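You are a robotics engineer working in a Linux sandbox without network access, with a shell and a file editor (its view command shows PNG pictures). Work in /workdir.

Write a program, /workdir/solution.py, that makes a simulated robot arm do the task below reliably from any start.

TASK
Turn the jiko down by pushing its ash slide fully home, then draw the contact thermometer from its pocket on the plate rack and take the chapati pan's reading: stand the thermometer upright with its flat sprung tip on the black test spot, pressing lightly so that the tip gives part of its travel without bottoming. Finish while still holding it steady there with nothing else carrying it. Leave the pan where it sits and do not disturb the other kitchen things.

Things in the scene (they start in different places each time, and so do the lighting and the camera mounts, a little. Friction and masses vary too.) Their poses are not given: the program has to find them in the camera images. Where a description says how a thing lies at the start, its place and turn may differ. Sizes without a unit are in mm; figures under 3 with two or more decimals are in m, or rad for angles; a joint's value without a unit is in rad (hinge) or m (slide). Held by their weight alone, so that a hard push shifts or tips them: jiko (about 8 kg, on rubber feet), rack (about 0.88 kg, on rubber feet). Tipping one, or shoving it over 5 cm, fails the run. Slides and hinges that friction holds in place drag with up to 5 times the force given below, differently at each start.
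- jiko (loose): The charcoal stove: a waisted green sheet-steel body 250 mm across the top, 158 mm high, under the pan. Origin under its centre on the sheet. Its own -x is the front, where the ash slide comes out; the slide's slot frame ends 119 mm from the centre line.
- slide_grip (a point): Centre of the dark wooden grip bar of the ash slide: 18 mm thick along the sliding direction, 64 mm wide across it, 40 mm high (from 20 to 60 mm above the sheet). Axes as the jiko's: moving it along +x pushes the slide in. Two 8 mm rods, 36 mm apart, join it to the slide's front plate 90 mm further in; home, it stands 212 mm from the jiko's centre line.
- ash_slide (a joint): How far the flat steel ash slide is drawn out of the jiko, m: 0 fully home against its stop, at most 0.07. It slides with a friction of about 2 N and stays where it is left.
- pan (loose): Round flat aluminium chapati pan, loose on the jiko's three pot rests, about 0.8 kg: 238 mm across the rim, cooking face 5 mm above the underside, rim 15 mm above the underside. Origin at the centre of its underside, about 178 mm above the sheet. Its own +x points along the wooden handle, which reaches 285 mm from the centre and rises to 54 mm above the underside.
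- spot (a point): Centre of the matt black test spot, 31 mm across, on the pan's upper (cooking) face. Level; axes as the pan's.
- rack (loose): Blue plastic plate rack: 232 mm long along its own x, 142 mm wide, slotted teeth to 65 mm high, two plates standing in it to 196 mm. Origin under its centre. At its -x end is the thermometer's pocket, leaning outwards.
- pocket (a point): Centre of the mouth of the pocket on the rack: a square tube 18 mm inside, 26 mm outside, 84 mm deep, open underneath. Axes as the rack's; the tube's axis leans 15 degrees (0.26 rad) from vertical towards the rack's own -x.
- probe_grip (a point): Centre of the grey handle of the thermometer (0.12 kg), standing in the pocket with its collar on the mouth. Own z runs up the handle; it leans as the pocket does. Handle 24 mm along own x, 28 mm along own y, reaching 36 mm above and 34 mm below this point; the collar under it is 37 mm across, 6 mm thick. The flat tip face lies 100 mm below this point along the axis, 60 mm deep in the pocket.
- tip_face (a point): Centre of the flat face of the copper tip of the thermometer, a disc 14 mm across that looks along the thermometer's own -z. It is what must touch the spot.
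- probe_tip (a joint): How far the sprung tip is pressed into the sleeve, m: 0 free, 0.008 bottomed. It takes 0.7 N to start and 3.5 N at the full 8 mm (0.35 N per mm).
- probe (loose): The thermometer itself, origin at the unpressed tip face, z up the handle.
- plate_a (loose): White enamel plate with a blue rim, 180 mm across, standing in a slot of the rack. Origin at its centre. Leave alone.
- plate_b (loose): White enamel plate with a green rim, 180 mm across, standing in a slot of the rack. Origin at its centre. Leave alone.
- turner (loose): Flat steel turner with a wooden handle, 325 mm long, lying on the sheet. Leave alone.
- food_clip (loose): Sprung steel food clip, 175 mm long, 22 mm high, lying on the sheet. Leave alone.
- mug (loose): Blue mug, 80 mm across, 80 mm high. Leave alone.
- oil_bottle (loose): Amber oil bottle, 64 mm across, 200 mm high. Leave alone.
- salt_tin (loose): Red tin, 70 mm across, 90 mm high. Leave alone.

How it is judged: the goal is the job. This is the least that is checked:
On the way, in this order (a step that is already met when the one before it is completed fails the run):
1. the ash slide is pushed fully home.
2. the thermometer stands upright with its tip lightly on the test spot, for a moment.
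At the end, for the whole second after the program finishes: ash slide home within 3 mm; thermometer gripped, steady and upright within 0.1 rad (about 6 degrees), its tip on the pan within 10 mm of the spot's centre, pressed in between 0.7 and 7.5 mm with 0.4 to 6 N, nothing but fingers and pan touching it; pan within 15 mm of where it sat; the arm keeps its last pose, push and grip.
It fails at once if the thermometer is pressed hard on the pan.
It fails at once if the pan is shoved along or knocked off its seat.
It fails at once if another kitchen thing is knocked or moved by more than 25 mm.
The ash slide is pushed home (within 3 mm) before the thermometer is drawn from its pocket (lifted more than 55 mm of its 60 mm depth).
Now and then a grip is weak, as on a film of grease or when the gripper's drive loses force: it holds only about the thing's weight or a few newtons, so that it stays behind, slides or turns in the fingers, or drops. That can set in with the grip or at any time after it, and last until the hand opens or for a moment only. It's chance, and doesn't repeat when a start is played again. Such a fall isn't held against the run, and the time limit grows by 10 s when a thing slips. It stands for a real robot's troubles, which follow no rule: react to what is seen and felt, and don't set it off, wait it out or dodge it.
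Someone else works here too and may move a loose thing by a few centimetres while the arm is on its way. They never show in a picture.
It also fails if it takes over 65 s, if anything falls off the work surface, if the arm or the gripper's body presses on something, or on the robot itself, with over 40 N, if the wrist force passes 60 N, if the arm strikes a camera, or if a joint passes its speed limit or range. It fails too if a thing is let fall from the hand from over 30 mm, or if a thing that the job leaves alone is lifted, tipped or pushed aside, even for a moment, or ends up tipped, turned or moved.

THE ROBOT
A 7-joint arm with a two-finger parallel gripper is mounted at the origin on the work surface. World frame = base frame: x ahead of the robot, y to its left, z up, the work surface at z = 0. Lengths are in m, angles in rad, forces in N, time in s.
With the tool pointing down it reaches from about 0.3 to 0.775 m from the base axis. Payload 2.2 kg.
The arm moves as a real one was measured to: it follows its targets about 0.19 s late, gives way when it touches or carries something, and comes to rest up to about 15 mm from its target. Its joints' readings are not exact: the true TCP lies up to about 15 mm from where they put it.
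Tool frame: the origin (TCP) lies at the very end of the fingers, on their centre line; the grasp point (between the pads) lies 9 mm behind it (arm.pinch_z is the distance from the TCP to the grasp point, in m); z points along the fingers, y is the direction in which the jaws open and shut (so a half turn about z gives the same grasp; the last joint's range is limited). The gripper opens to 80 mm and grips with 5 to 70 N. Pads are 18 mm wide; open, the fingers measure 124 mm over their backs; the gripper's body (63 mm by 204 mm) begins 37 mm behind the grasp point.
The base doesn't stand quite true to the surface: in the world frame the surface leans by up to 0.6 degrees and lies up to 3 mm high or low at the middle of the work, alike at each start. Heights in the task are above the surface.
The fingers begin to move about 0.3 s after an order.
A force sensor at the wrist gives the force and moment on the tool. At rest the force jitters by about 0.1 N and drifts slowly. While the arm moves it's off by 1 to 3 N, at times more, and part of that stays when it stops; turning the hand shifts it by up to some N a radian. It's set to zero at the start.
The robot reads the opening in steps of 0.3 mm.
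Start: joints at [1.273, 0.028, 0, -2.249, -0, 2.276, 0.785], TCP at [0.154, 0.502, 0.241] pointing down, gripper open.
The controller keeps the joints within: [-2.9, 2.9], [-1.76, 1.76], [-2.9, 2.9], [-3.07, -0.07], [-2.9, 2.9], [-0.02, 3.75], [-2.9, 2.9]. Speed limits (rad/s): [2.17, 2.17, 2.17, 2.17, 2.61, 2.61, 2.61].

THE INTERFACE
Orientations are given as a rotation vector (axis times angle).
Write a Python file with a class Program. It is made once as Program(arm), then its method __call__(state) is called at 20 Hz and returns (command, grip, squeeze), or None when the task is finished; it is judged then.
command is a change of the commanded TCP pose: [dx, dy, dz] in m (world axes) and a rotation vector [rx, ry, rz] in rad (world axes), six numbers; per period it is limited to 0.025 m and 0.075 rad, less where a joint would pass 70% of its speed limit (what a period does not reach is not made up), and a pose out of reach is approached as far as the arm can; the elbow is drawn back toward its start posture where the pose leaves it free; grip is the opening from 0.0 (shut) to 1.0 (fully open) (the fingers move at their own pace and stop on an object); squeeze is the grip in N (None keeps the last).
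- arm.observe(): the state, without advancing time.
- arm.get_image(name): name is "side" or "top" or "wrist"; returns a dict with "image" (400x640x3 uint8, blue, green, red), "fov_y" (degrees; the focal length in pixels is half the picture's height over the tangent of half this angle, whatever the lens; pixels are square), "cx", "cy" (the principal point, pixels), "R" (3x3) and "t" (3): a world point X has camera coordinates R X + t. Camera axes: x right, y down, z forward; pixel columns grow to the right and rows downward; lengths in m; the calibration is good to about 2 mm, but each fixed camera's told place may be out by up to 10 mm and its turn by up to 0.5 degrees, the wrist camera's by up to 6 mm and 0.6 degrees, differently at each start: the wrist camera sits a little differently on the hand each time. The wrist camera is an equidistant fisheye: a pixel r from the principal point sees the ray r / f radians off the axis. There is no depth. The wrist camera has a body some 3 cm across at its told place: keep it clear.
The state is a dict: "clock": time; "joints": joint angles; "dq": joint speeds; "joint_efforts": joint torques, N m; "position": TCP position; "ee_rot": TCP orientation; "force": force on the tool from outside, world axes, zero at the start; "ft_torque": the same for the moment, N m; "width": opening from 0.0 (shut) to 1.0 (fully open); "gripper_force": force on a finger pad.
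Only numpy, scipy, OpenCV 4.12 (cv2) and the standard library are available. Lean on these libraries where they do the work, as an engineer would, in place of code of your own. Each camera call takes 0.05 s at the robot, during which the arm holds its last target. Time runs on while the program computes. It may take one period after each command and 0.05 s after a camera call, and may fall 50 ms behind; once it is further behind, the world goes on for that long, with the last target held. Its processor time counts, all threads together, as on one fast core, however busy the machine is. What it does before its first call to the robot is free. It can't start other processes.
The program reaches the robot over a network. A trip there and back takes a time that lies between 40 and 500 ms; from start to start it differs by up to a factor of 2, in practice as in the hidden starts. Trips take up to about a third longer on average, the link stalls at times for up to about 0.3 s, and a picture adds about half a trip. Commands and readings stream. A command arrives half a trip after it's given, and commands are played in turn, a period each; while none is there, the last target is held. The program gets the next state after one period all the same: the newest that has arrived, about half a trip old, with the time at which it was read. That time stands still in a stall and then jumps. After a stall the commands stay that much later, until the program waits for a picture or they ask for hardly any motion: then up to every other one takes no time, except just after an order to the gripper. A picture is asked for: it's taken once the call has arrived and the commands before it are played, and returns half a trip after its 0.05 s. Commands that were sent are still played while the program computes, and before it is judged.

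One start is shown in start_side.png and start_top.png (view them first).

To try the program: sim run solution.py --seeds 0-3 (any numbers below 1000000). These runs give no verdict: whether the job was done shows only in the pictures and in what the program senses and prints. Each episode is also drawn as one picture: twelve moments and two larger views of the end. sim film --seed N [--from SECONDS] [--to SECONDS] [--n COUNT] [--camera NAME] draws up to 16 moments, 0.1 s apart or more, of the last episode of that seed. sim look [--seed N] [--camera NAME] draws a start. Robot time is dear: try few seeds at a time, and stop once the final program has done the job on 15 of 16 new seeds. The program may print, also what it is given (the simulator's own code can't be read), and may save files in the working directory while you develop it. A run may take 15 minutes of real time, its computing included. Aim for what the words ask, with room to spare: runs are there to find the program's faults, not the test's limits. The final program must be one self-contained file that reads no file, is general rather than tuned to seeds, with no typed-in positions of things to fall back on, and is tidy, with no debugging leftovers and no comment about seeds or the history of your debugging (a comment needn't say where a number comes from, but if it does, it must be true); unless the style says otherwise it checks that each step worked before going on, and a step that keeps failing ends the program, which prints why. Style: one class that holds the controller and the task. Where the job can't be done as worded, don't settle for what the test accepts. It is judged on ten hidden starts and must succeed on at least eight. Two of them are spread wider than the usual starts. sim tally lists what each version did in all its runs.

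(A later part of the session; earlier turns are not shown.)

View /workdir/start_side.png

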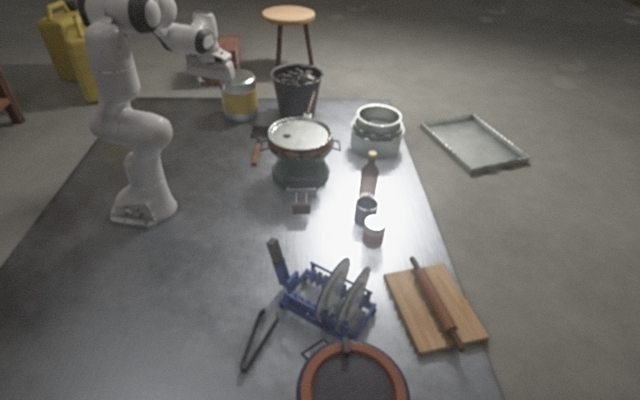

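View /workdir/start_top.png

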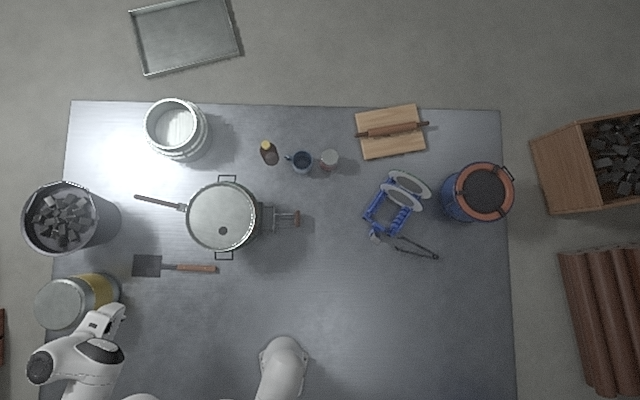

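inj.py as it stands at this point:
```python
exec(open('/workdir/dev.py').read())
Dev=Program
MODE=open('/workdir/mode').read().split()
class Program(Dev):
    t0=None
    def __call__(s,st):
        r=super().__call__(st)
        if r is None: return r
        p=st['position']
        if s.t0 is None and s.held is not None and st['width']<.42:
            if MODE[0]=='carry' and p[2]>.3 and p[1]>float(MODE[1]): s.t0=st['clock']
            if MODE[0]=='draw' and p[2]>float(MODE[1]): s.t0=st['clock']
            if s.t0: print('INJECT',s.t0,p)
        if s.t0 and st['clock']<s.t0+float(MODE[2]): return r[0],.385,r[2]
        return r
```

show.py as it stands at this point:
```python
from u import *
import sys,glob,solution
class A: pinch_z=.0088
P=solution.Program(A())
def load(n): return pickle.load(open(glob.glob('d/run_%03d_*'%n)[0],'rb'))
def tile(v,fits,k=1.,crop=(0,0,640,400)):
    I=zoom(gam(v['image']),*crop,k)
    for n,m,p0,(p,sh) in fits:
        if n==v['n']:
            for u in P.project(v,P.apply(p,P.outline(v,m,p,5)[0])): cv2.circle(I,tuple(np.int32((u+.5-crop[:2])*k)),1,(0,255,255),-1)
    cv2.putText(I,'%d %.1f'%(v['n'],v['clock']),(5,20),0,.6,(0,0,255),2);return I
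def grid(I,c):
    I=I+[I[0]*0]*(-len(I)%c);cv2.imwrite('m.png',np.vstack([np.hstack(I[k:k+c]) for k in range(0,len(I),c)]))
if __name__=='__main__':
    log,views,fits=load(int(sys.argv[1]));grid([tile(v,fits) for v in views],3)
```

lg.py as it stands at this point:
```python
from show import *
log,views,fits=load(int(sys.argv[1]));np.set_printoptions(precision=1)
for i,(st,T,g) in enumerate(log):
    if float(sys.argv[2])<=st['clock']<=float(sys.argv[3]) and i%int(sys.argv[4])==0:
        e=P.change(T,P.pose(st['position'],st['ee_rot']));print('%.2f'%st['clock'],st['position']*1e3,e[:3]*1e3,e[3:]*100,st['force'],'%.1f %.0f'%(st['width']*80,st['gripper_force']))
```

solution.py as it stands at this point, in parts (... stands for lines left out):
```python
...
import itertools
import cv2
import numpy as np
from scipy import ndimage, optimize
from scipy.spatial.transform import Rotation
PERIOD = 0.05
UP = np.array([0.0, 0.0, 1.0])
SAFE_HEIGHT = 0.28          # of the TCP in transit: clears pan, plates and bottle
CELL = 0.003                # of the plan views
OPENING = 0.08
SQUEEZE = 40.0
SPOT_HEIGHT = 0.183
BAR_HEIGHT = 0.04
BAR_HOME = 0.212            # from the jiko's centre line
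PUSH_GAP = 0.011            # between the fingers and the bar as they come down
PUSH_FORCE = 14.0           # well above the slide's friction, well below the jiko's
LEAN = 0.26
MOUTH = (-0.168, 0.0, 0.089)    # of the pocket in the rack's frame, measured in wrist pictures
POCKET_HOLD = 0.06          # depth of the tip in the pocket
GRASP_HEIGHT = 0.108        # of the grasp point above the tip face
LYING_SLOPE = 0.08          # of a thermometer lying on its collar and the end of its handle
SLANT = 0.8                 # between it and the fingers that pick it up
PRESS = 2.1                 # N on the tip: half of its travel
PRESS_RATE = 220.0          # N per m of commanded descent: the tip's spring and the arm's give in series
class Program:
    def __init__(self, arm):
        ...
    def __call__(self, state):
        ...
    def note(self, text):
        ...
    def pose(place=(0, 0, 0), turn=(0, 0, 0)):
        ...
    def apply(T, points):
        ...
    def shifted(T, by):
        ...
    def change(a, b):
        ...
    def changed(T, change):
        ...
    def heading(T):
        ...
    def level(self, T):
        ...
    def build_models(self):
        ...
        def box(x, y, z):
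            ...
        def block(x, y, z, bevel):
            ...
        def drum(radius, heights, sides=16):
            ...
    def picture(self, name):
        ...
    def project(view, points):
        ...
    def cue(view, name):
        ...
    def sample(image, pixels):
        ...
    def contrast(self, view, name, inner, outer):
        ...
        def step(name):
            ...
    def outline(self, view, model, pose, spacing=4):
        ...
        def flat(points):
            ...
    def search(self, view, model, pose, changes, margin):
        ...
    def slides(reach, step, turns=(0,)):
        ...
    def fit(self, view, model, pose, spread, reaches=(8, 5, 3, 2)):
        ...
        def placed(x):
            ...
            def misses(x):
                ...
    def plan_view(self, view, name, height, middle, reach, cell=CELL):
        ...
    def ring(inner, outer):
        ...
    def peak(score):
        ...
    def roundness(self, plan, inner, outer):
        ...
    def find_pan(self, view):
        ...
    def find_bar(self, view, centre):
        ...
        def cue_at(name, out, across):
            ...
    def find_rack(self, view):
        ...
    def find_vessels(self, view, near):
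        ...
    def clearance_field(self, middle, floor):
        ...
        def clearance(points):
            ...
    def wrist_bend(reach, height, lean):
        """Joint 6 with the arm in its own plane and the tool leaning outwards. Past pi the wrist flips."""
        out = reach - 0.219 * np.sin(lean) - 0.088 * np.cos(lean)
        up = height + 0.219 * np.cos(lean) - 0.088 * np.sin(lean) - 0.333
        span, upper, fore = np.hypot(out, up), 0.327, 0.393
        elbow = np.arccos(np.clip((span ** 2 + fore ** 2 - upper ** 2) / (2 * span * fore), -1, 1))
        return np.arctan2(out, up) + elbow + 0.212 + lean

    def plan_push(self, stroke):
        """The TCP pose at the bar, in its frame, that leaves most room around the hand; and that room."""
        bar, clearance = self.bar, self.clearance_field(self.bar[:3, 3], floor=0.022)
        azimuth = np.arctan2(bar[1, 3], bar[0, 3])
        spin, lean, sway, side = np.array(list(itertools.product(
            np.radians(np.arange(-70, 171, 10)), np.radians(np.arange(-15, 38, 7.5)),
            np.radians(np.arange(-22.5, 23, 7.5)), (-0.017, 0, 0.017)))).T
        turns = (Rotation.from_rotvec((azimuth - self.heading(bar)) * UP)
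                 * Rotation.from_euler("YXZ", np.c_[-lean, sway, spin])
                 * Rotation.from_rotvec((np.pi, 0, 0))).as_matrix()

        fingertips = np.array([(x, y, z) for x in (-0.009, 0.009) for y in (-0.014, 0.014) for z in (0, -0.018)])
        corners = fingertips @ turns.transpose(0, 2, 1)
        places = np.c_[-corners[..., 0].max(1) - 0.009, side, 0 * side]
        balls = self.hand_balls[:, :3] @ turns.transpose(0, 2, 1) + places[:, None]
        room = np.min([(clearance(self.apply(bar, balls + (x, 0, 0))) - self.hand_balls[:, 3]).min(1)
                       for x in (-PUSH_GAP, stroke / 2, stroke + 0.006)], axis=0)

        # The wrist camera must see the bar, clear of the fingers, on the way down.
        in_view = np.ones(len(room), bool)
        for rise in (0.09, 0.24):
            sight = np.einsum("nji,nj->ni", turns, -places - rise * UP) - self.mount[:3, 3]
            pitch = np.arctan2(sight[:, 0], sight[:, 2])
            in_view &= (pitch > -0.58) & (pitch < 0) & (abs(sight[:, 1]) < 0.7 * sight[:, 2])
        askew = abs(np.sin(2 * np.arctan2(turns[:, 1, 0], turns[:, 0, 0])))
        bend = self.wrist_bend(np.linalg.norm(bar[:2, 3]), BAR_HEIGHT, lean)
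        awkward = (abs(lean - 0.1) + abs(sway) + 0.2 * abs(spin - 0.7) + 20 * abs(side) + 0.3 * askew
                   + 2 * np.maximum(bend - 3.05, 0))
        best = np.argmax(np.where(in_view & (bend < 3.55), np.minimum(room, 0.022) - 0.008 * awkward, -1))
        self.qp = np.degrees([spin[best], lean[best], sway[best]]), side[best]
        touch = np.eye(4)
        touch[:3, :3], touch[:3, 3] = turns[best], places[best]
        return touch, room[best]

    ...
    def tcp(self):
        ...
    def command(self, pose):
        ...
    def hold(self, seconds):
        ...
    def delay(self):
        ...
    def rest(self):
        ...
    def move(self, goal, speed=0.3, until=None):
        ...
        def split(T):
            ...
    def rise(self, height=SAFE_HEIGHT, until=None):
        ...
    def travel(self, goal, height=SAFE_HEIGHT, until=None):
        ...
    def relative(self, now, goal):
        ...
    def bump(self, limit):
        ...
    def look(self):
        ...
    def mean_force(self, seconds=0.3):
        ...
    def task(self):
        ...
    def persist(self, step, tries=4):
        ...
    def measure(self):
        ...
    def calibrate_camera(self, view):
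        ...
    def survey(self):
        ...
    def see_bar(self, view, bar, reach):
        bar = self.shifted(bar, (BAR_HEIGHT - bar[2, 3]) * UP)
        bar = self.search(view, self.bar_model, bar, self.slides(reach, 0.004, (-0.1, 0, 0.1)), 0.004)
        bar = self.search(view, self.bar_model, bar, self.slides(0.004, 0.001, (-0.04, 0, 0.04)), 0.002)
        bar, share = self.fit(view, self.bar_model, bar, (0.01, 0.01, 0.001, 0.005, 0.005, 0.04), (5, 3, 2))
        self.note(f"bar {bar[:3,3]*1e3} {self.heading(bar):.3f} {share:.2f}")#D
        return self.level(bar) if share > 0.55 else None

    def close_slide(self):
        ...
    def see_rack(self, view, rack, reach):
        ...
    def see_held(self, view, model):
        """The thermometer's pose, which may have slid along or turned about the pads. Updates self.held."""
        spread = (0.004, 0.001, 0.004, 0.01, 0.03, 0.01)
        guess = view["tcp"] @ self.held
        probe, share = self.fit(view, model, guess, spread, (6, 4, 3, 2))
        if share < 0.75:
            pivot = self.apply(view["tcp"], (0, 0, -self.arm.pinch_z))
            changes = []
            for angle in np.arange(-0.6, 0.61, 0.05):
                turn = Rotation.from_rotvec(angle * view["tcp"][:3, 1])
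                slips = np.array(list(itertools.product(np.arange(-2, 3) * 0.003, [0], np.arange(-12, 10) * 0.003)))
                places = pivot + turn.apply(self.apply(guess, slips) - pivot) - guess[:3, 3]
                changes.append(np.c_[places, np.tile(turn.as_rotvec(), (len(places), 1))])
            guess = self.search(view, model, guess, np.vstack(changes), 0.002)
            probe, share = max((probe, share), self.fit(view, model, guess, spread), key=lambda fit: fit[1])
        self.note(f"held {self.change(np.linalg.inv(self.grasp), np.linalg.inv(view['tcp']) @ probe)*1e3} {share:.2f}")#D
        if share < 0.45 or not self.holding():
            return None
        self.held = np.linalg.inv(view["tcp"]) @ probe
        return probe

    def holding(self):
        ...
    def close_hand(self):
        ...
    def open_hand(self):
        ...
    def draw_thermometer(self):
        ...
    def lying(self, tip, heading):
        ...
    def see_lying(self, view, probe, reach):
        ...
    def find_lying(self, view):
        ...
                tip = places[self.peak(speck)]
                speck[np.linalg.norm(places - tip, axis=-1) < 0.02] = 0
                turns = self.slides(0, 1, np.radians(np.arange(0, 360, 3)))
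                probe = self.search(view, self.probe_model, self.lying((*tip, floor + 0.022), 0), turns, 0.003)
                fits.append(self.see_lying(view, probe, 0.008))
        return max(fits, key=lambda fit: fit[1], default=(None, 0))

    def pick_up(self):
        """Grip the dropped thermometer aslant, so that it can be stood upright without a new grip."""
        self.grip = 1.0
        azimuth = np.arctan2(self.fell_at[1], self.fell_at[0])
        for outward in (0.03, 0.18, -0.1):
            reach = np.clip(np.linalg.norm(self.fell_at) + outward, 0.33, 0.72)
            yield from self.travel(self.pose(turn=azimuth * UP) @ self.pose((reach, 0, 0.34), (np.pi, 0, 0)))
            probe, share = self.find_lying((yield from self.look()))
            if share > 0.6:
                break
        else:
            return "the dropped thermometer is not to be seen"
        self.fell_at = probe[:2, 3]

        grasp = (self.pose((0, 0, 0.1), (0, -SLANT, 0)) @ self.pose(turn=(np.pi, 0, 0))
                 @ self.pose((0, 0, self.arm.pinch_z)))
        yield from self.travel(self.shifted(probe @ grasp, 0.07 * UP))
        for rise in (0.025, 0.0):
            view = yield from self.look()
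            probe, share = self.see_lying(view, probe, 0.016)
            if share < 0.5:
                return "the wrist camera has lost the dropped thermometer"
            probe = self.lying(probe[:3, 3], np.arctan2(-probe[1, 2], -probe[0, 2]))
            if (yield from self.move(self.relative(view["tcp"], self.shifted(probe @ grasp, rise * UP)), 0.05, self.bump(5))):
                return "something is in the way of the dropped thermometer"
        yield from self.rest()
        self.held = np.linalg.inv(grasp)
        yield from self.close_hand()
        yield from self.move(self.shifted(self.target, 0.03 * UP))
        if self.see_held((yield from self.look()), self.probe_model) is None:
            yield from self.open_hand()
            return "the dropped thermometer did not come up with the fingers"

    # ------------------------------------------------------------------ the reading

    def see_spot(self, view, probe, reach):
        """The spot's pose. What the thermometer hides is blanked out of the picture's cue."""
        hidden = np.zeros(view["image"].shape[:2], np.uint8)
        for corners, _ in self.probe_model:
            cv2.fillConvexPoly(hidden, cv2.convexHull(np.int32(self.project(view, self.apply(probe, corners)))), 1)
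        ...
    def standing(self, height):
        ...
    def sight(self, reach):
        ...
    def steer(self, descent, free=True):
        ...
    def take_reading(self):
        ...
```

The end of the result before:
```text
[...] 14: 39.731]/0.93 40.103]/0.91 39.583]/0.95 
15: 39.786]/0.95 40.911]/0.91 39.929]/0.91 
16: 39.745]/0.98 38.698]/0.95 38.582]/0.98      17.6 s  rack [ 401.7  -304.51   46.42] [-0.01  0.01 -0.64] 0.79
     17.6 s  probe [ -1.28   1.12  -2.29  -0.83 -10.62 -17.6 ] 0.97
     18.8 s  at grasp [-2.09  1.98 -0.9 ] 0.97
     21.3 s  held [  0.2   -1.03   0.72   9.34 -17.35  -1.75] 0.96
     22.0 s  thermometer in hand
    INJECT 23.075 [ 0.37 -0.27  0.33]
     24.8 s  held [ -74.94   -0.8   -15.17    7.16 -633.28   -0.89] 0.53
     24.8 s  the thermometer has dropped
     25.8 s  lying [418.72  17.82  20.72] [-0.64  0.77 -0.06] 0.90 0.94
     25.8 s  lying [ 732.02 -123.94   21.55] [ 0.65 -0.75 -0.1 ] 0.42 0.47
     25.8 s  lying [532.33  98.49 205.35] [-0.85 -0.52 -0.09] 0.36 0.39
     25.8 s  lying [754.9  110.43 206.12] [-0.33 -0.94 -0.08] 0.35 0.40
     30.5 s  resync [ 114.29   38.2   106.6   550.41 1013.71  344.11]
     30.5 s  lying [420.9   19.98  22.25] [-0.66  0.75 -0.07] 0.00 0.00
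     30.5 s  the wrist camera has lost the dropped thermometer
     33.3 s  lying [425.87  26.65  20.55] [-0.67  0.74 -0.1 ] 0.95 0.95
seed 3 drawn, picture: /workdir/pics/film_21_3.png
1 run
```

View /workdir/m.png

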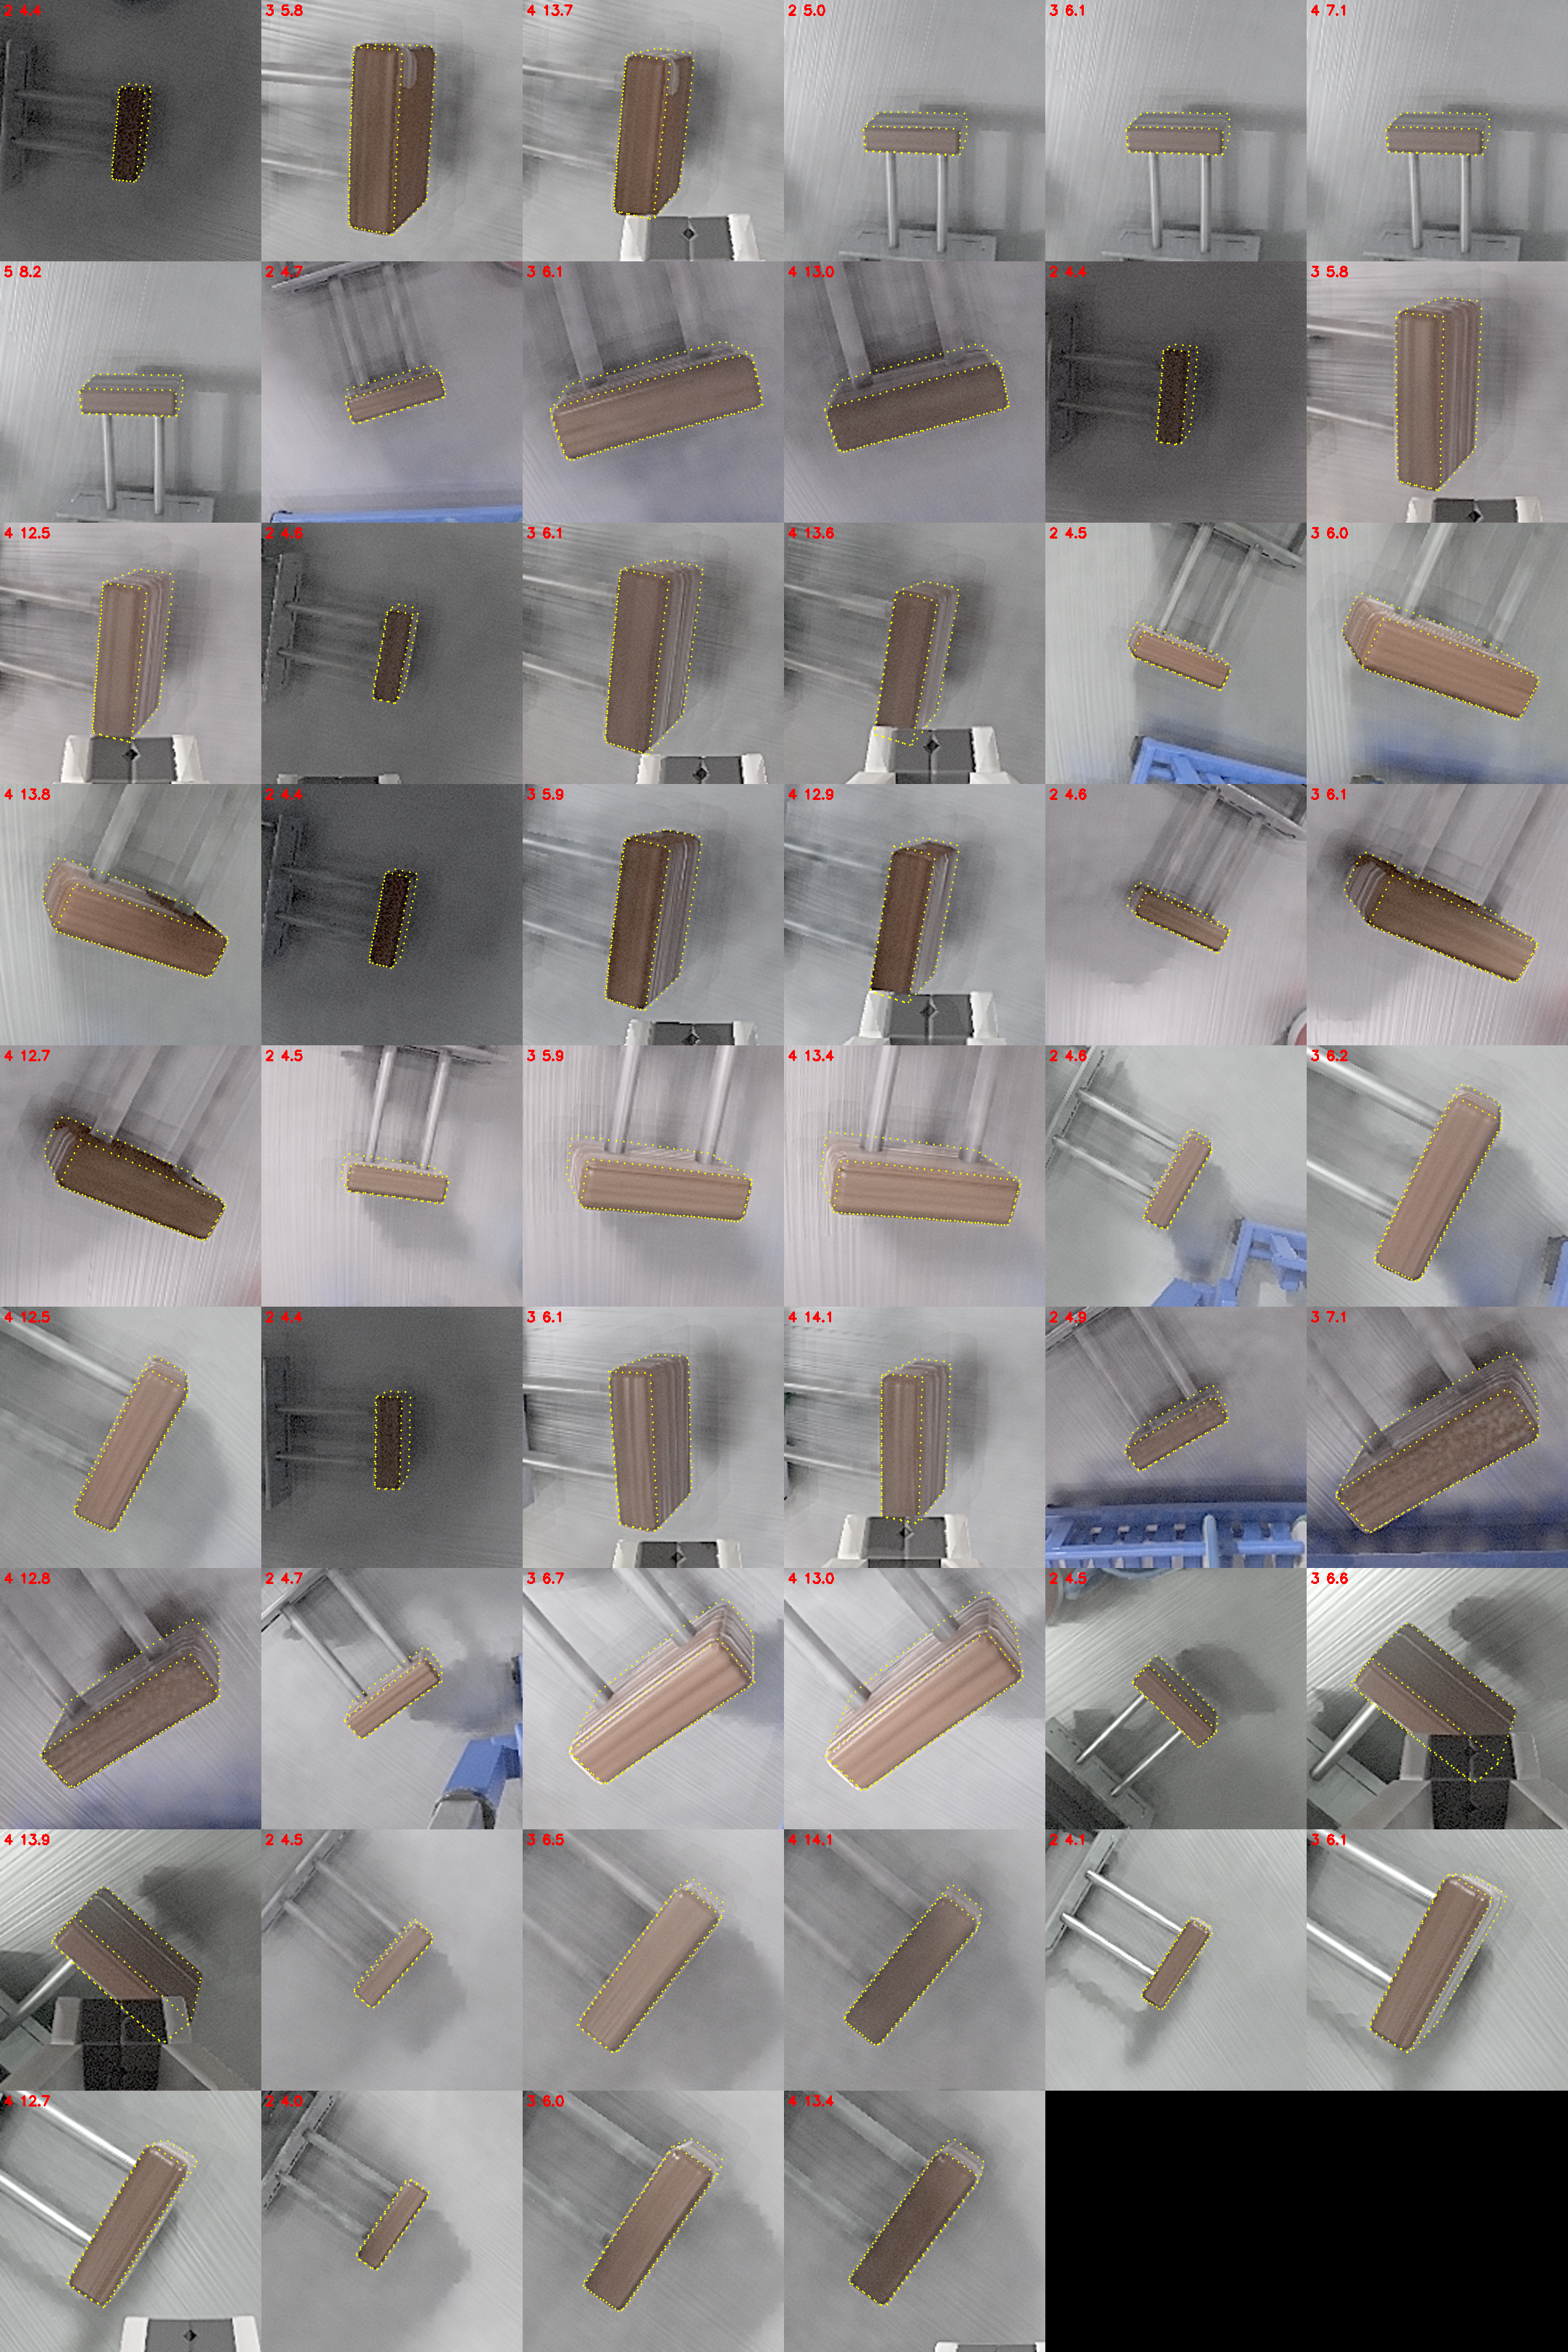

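```bash
cd /workdir; python3 - <<'E'
s=open('solution.py').read()
def rep(a,b,n=1):
    global s
    assert s.count(a)>=1,a
    s=s.replace(a,b)
rep("(pitch > -0.58)","(pitch > -0.53)")
rep("return self.level(bar) if share > 0.55","return self.level(bar) if share > 0.5")
rep('''Past pi the wrist flips."""''','''Past pi the wrist flips.

        Infinite where the pose is out of reach.
        """''')
rep("return np.arctan2(out, up) + elbow + 0.212 + lean","return np.where(span < 0.705, np.arctan2(out, up) + elbow + 0.212 + lean, np.inf)")
rep("+ 2 * np.maximum(bend - 3.05, 0))","+ 2 * np.clip(bend - 3.05, 0, 1))")
a=s.index("    def pick_up(self)");b=s.index("    # ------------------------------------------------------------------ the reading")
s=s[:a]+'''    def side_grasp(self, slant):
        """The TCP in the frame of a lying thermometer, with the fingers at that angle to its axis."""
        return self.pose((0, 0, 0.1), (0, slant, 0)) @ self.pose((0, 0, -self.arm.pinch_z), (np.pi, 0, 0))

    def grip_lying(self, probe, grasp):
        yield from self.move(self.shifted(probe @ grasp, 0.07 * UP), 0.12, self.bump(7))
        for rise in (0.025, 0.0):
            view = yield from self.look()
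            probe, share = self.see_lying(view, probe, 0.02)
            if share < 0.5:
                return "the wrist camera has lost the dropped thermometer"
            probe = self.lying(probe[:3, 3], np.arctan2(-probe[1, 2], -probe[0, 2]))
            goal = self.relative(view["tcp"], self.shifted(probe @ grasp, rise * UP))
            if (yield from self.move(goal, 0.05, self.bump(5))):
                return "something is in the way of the dropped thermometer"
        yield from self.rest()
        yield from self.close_hand()
        if not self.holding():
            return "the fingers missed the dropped thermometer"

    def pick_up(self):
        """Grip the dropped thermometer aslant, so that it can be stood upright without a new grip."""
        self.grip = 1.0
        outwards = self.pose(turn=np.arctan2(self.fell_at[1], self.fell_at[0]) * UP)
        for further in (0.03, 0.18, -0.1):
            reach = np.clip(np.linalg.norm(self.fell_at) + further, 0.33, 0.7)
            yield from self.travel(outwards @ self.pose((reach, 0, 0.34), (np.pi, 0, 0)))
            probe, share = self.find_lying((yield from self.look()))
            if share > 0.65:
                break
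        else:
            return "the dropped thermometer is not to be seen"

        aslant, square = self.side_grasp(SLANT), self.side_grasp(np.pi / 2)
        middle = self.apply(probe, (0, 0, 0.1))
        self.fell_at = middle[:2]
        clearance = self.clearance_field(middle, floor=0.0)

        def fits(tcp):
            reach = np.linalg.norm(tcp[:2, 3])
            lean = np.arctan2(tcp[:2, 2] @ tcp[:2, 3] / reach, -tcp[2, 2])
            room = clearance(self.apply(tcp, self.hand_balls[:, :3])) - self.hand_balls[:, 3]
            return room.min() > 0 and self.wrist_bend(reach, tcp[2, 3], lean) < 3.45

        if not fits(probe @ aslant):
            # It is first laid down anew, turned and shifted as little as makes that grip possible.
            about = self.pose(middle)
            changes = sorted(self.slides(0.06, 0.06, np.arange(-8, 9) * 0.35), key=lambda c: abs(c) @ (15, 15, 0, 0, 0, 1))
            moves = (about @ self.pose(c[:3], c[3:]) @ np.linalg.inv(about) for c in changes
                     if middle[2] < SPOT_HEIGHT or not c[:2].any())
            relay = next((move for move in moves if fits(move @ probe @ aslant)), None)
            if relay is None or not fits(probe @ square):
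                raise RuntimeError("the dropped thermometer lies where the hand cannot get at it")
            yield from self.move(self.shifted(probe @ square, (SAFE_HEIGHT + 0.04 - middle[2]) * UP))
            trouble = yield from self.grip_lying(probe, square)
            if trouble:
                return trouble
            down = relay @ self.target
            yield from self.move(self.shifted(self.target, 0.03 * UP))
            yield from self.move(self.shifted(down, 0.03 * UP), 0.1)
            yield from self.move(self.shifted(down, 0.004 * UP))
            yield from self.rest()
            yield from self.open_hand()
            yield from self.move(self.shifted(down, 0.09 * UP), 0.12)
            probe = relay @ probe
            self.fell_at = self.apply(relay, middle)[:2]
        yield from self.move(self.shifted(probe @ aslant, (self.target[2, 3] - middle[2]) * UP))
        trouble = yield from self.grip_lying(probe, aslant)
        if trouble:
            return trouble
        self.held = np.linalg.inv(aslant)
        yield from self.move(self.shifted(self.target, 0.03 * UP))
        if self.see_held((yield from self.look()), self.probe_model) is None:
            yield from self.move(self.shifted(self.target, -0.025 * UP), 0.05, self.bump(5))
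            yield from self.open_hand()
            return "the dropped thermometer did not come up with the fingers"

'''+s[b:]
rep('''        """The thermometer's pose, which may have slid along or turned about the pads. Updates self.held."""
''','''        """The thermometer's pose, which may have slid along or turned about the pads. Updates self.held."""
        if not self.holding():
            return None
''')
rep("if share < 0.45 or not self.holding():","if share < 0.5:")
open('solution.py','w').write(s)
E
sim run inj.py --seeds 3 | sed -n '1,2p;19,$p'
```

```text
seed 3: ran (59.63 s, 1.11 s of it while the program computed)
  peaks (forces smoothed over 0.04 s; joint_speed as a share of its limit): {'wrist_N': 19.73, 'joint_speed': 0.69}
    INJECT 23.025 [ 0.37 -0.27  0.33]
     24.8 s  the thermometer has dropped
     25.8 s  lying [420.93  21.4   21.97] [-0.7   0.71 -0.08] 0.90 0.92
     25.8 s  lying [ 731.83 -130.12   21.32] [ 0.75 -0.66 -0.06] 0.51 0.48
     25.8 s  lying [530.48 108.95 205.29] [-0.77 -0.63 -0.1 ] 0.38 0.39
     29.8 s  lying [423.14  41.05  23.78] [-0.74  0.67 -0.06] 0.71 0.72
     31.4 s  lying [422.51  40.36  23.81] [-0.74  0.67 -0.06] 0.72 0.65
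     39.6 s  resync [ -2.94  11.63  -6.92 501.19  82.67  13.14]
     39.6 s  lying [370.41   2.52  21.79] [-0.1   0.99 -0.08] 0.62 0.76
     41.0 s  lying [370.     5.9   28.69] [-0.11  0.98 -0.14] 0.95 0.73
     44.1 s  held [ 68.58   0.22 -35.55  -3.97 843.29  -2.89] 0.82
     44.1 s  thermometer in hand
     51.0 s  held [ 68.86   0.1  -35.78  -3.09 838.66  -3.33] 0.82
     51.0 s  spot [584.29 180.92 190.16] 1.00
     51.0 s  offset [-15.04  -0.37  33.07] tilt 0.023
     53.3 s  held [ 69.99   0.01 -37.03  -1.65 854.98  -3.07] 0.79
     53.3 s  spot [583.55 181.72 189.8 ] 1.00
     53.3 s  offset [ 0.27  1.61 13.38] tilt 0.019
     57.4 s  force 1.76
     58.0 s  held [ 66.76   0.11 -33.64  -2.9  811.53  -3.58] 0.83
     58.0 s  spot [583.06 182.44 189.58] 1.00
     58.0 s  offset [ 2.66 -5.27 -3.79] tilt 0.047
     58.3 s  holding the reading: tip 5.9 mm from the spot's centre, tilt 0.047 rad, pressed with 1.8 N
    d/run_017_29032.pkl wait 0.15
seed 3 drawn, picture: /workdir/pics/film_22_3.png
1 run
```

```bash
cd /workdir; python3 -c "
from show import *
log,views,fits=load(17);grid([tile(v,fits) for v in views[9:]],3)"; python3 lg.py 17 31 58 12
```

View /workdir/m.png

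View /workdir/pics/film_22_3.png

```text
31.79 [350.7 105.4  32.3] [-0.9 -5.4 18.9] [-1.4  0.4  1.5] [-0.2 -0.5  0. ] 80.0 0
32.39 [347.5 108.1   7.6] [-3.8 -3.1  1.9] [-0.7  1.1  0.2] [-0.5 -0.8 -0.6] 80.0 0
32.99 [350.5 109.1   7.6] [-0.8 -2.2  1.9] [-0.8  1.  -0.4] [-0.2 -0.7 -0.1] 80.0 0
33.59 [352.1 109.7   7.2] [ 0.8 -1.6  1.5] [-0.8  1.  -0.4] [-0.  -0.4 -0.2] 78.4 0
34.18 [352.7 109.7   6.9] [ 1.3 -1.5  1.2] [-0.7  1.1 -0.4] [-0.2 -0.5  0.1] 27.9 39
34.79 [355.9 110.6  15.8] [  2.8   0.1 -19.9] [-0.2  0.2 10.8] [-0.1 -0.4 -1.9] 27.9 39
35.39 [358.6 103.2  29.5] [-4.5 -3.1 -6.2] [-0.  -0.3 25.8] [-0.3 -0.2 -1.3] 27.9 39
35.98 [358.  103.2  18.9] [-5.1 -3.1  9.2] [-0.3  1.   2.2] [-0.5 -0.3 -1.4] 27.9 39
36.59 [359.3 102.3  10.2] [-3.8 -4.   0.5] [-0.9  1.6  1.9] [-0.6 -0.3 -1.5] 27.9 39
37.18 [360.3 102.6  10.5] [-2.8 -3.7 -8.1] [-0.8  1.4  1.6] [-0.4 -0.5  0.1] 75.7 0
37.78 [373.3 103.6  49.7] [ 10.2  -2.7 -46. ] [-1.3  0.1  1.1] [ 0.5 -0.7  0.3] 80.0 0
38.38 [366.2 100.4  91.7] [12.1  9.1  0.3] [51.   4.9  4. ] [-0.2 -0.5 -0.5] 80.0 0
38.99 [345.7 102.2  79.2] [-5.2 16.2  1. ] [55.6  9.6  3.5] [-0.7  0.5  0.1] 80.0 0
39.80 [348.4  97.3  71.4] [-1.9 -0.2  6.2] [ 8.8  1.5 -0.2] [-0.2 -0.6  0.2] 80.0 0
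40.40 [351.2 102.3  51.4] [-9.4  5.6 14.8] [24.3  6.6 -1.4] [-0.2 -0.1  0.2] 80.0 0
41.21 [365.1  95.7  35.6] [ 6.5 -2.3  7.5] [1.5 0.6 4.1] [-0.3 -0.4  0.1] 80.0 0
41.80 [359.1 100.   20.2] [3.5 0.2 4.2] [1.8 0.4 3.2] [-0.1 -0.6 -0.1] 80.0 0
42.41 [360.7  98.9  19.2] [ 5.  -0.9  3.2] [1.1 0.  3.1] [-0.2 -0.6  0.1] 79.7 0
43.00 [360.7  98.9  19.2] [ 5.  -0.9  3.2] [1.1 0.1 3.1] [-0.5 -0.6  0. ] 27.7 40
43.60 [362.9  97.   26.1] [  7.2  -2.8 -20. ] [ 0.5 -0.7  1.8] [ 0.2 -0.8 -1.8] 27.7 40
44.37 [365.  100.4  40.2] [  9.3   0.6 -26.7] [ 0.7 -1.8  1. ] [-0.4 -0.2 -1.7] 27.7 40
44.97 [370.7 100.9 116.6] [ 15.    1.1 -70.7] [-0.9 -3.   0.5] [-0.8 -0.8 -2.3] 27.7 40
45.58 [362.1  99.9 249.5] [  6.5   0.1 -58.1] [ 1.5 -1.4 -0. ] [-0.7 -1.  -0.6] 27.7 40
46.17 [363.1 101.1 318.7] [ 4.3  0.1 -9.9] [ 0.6 -1.  -4.3] [-0.2 -0.3 -1.1] 27.7 40
46.77 [374.1 105.2 330. ] [-6.9 -4.4  1.4] [-10.8  -4.3 -22. ] [-0.5 -0.1 -0.9] 27.7 40
47.38 [400.2 112.9 333.8] [-18.  -11.3   5.2] [-12.6 -14.2 -33. ] [-0.9 -0.3 -1.5] 27.7 40
47.98 [432.8 127.1 326.5] [-30.1 -14.5  -2.1] [ -3.3 -21.2 -37.6] [-0.6 -0.5 -2. ] 27.7 40
48.58 [472.9 149.2 324.1] [-34.6  -9.8  -4.4] [  7.  -15.8 -35.7] [ 0.2 -0.4 -1.9] 27.7 40
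49.17 [523.8 161.4 329.9] [-20.9 -12.1   1.3] [ 12.7  -5.5 -29.5] [ 0.6 -0.3 -2. ] 27.7 40
49.77 [561.7 180.1 325.8] [-5.2 -2.  -2.8] [  8.4   0.6 -16.3] [-0.1 -0.  -1.7] 27.7 40
50.38 [570.5 182.9 326.7] [ 0.5 -0.5 10.2] [-0.4  0.8 -3.8] [-0.2 -0.1 -1.5] 27.7 40
51.12 [570.6 183.1 316.9] [-9.4  0.6 10.7] [-2.4  2.8 -3.4] [-0.2 -0.  -1.8] 27.7 40
51.72 [583.  181.6 302.3] [-0.6 -0.6  0.5] [-1.5  2.6 -1.4] [-0.2 -0.  -1.9] 27.7 40
52.31 [583.9 182.1 301.6] [-0.1 -0.3  4.7] [-1.4  2.7 -1.3] [-0.3  0.  -1.5] 27.7 40
52.92 [584.3 182.6 297.1] [0.4 0.3 2.6] [-1.1  2.6 -1.4] [-0.2  0.1 -1.4] 27.7 40
53.67 [584.3 182.6 296.8] [0.5 0.3 2.6] [-1.   2.7 -1.4] [-0.1 -0.  -1.6] 27.7 40
54.27 [584.  181.9 294.4] [ 0.9 -0.6  4.5] [-0.3  2.8 -1.4] [-0.1 -0.3 -1.3] 27.7 40
54.87 [583.6 181.3 290.1] [ 0.9 -2.2  4.4] [-0.2  2.7 -1.3] [-0.3 -0.2 -1.7] 27.7 40
55.48 [583.6 182.5 285.7] [ 1.1 -1.4  4.1] [-0.2  2.5 -1.2] [-0.4 -0.2 -1.9] 27.7 40
56.08 [583.5 182.6 281.8] [ 1.2 -1.3  4.4] [-0.3  2.5 -1.2] [-0.2 -0.  -0.6] 27.7 40
56.67 [583.5 182.8 280.1] [ 1.2 -1.1  6.6] [-0.6  2.3 -1.1] [-0.1  0.  -0.3] 27.7 40
57.27 [583.6 182.8 279.2] [ 1.3 -1.2  5.6] [-0.7  2.2 -1.1] [-0.2 -0.1  0.3] 27.7 40
```

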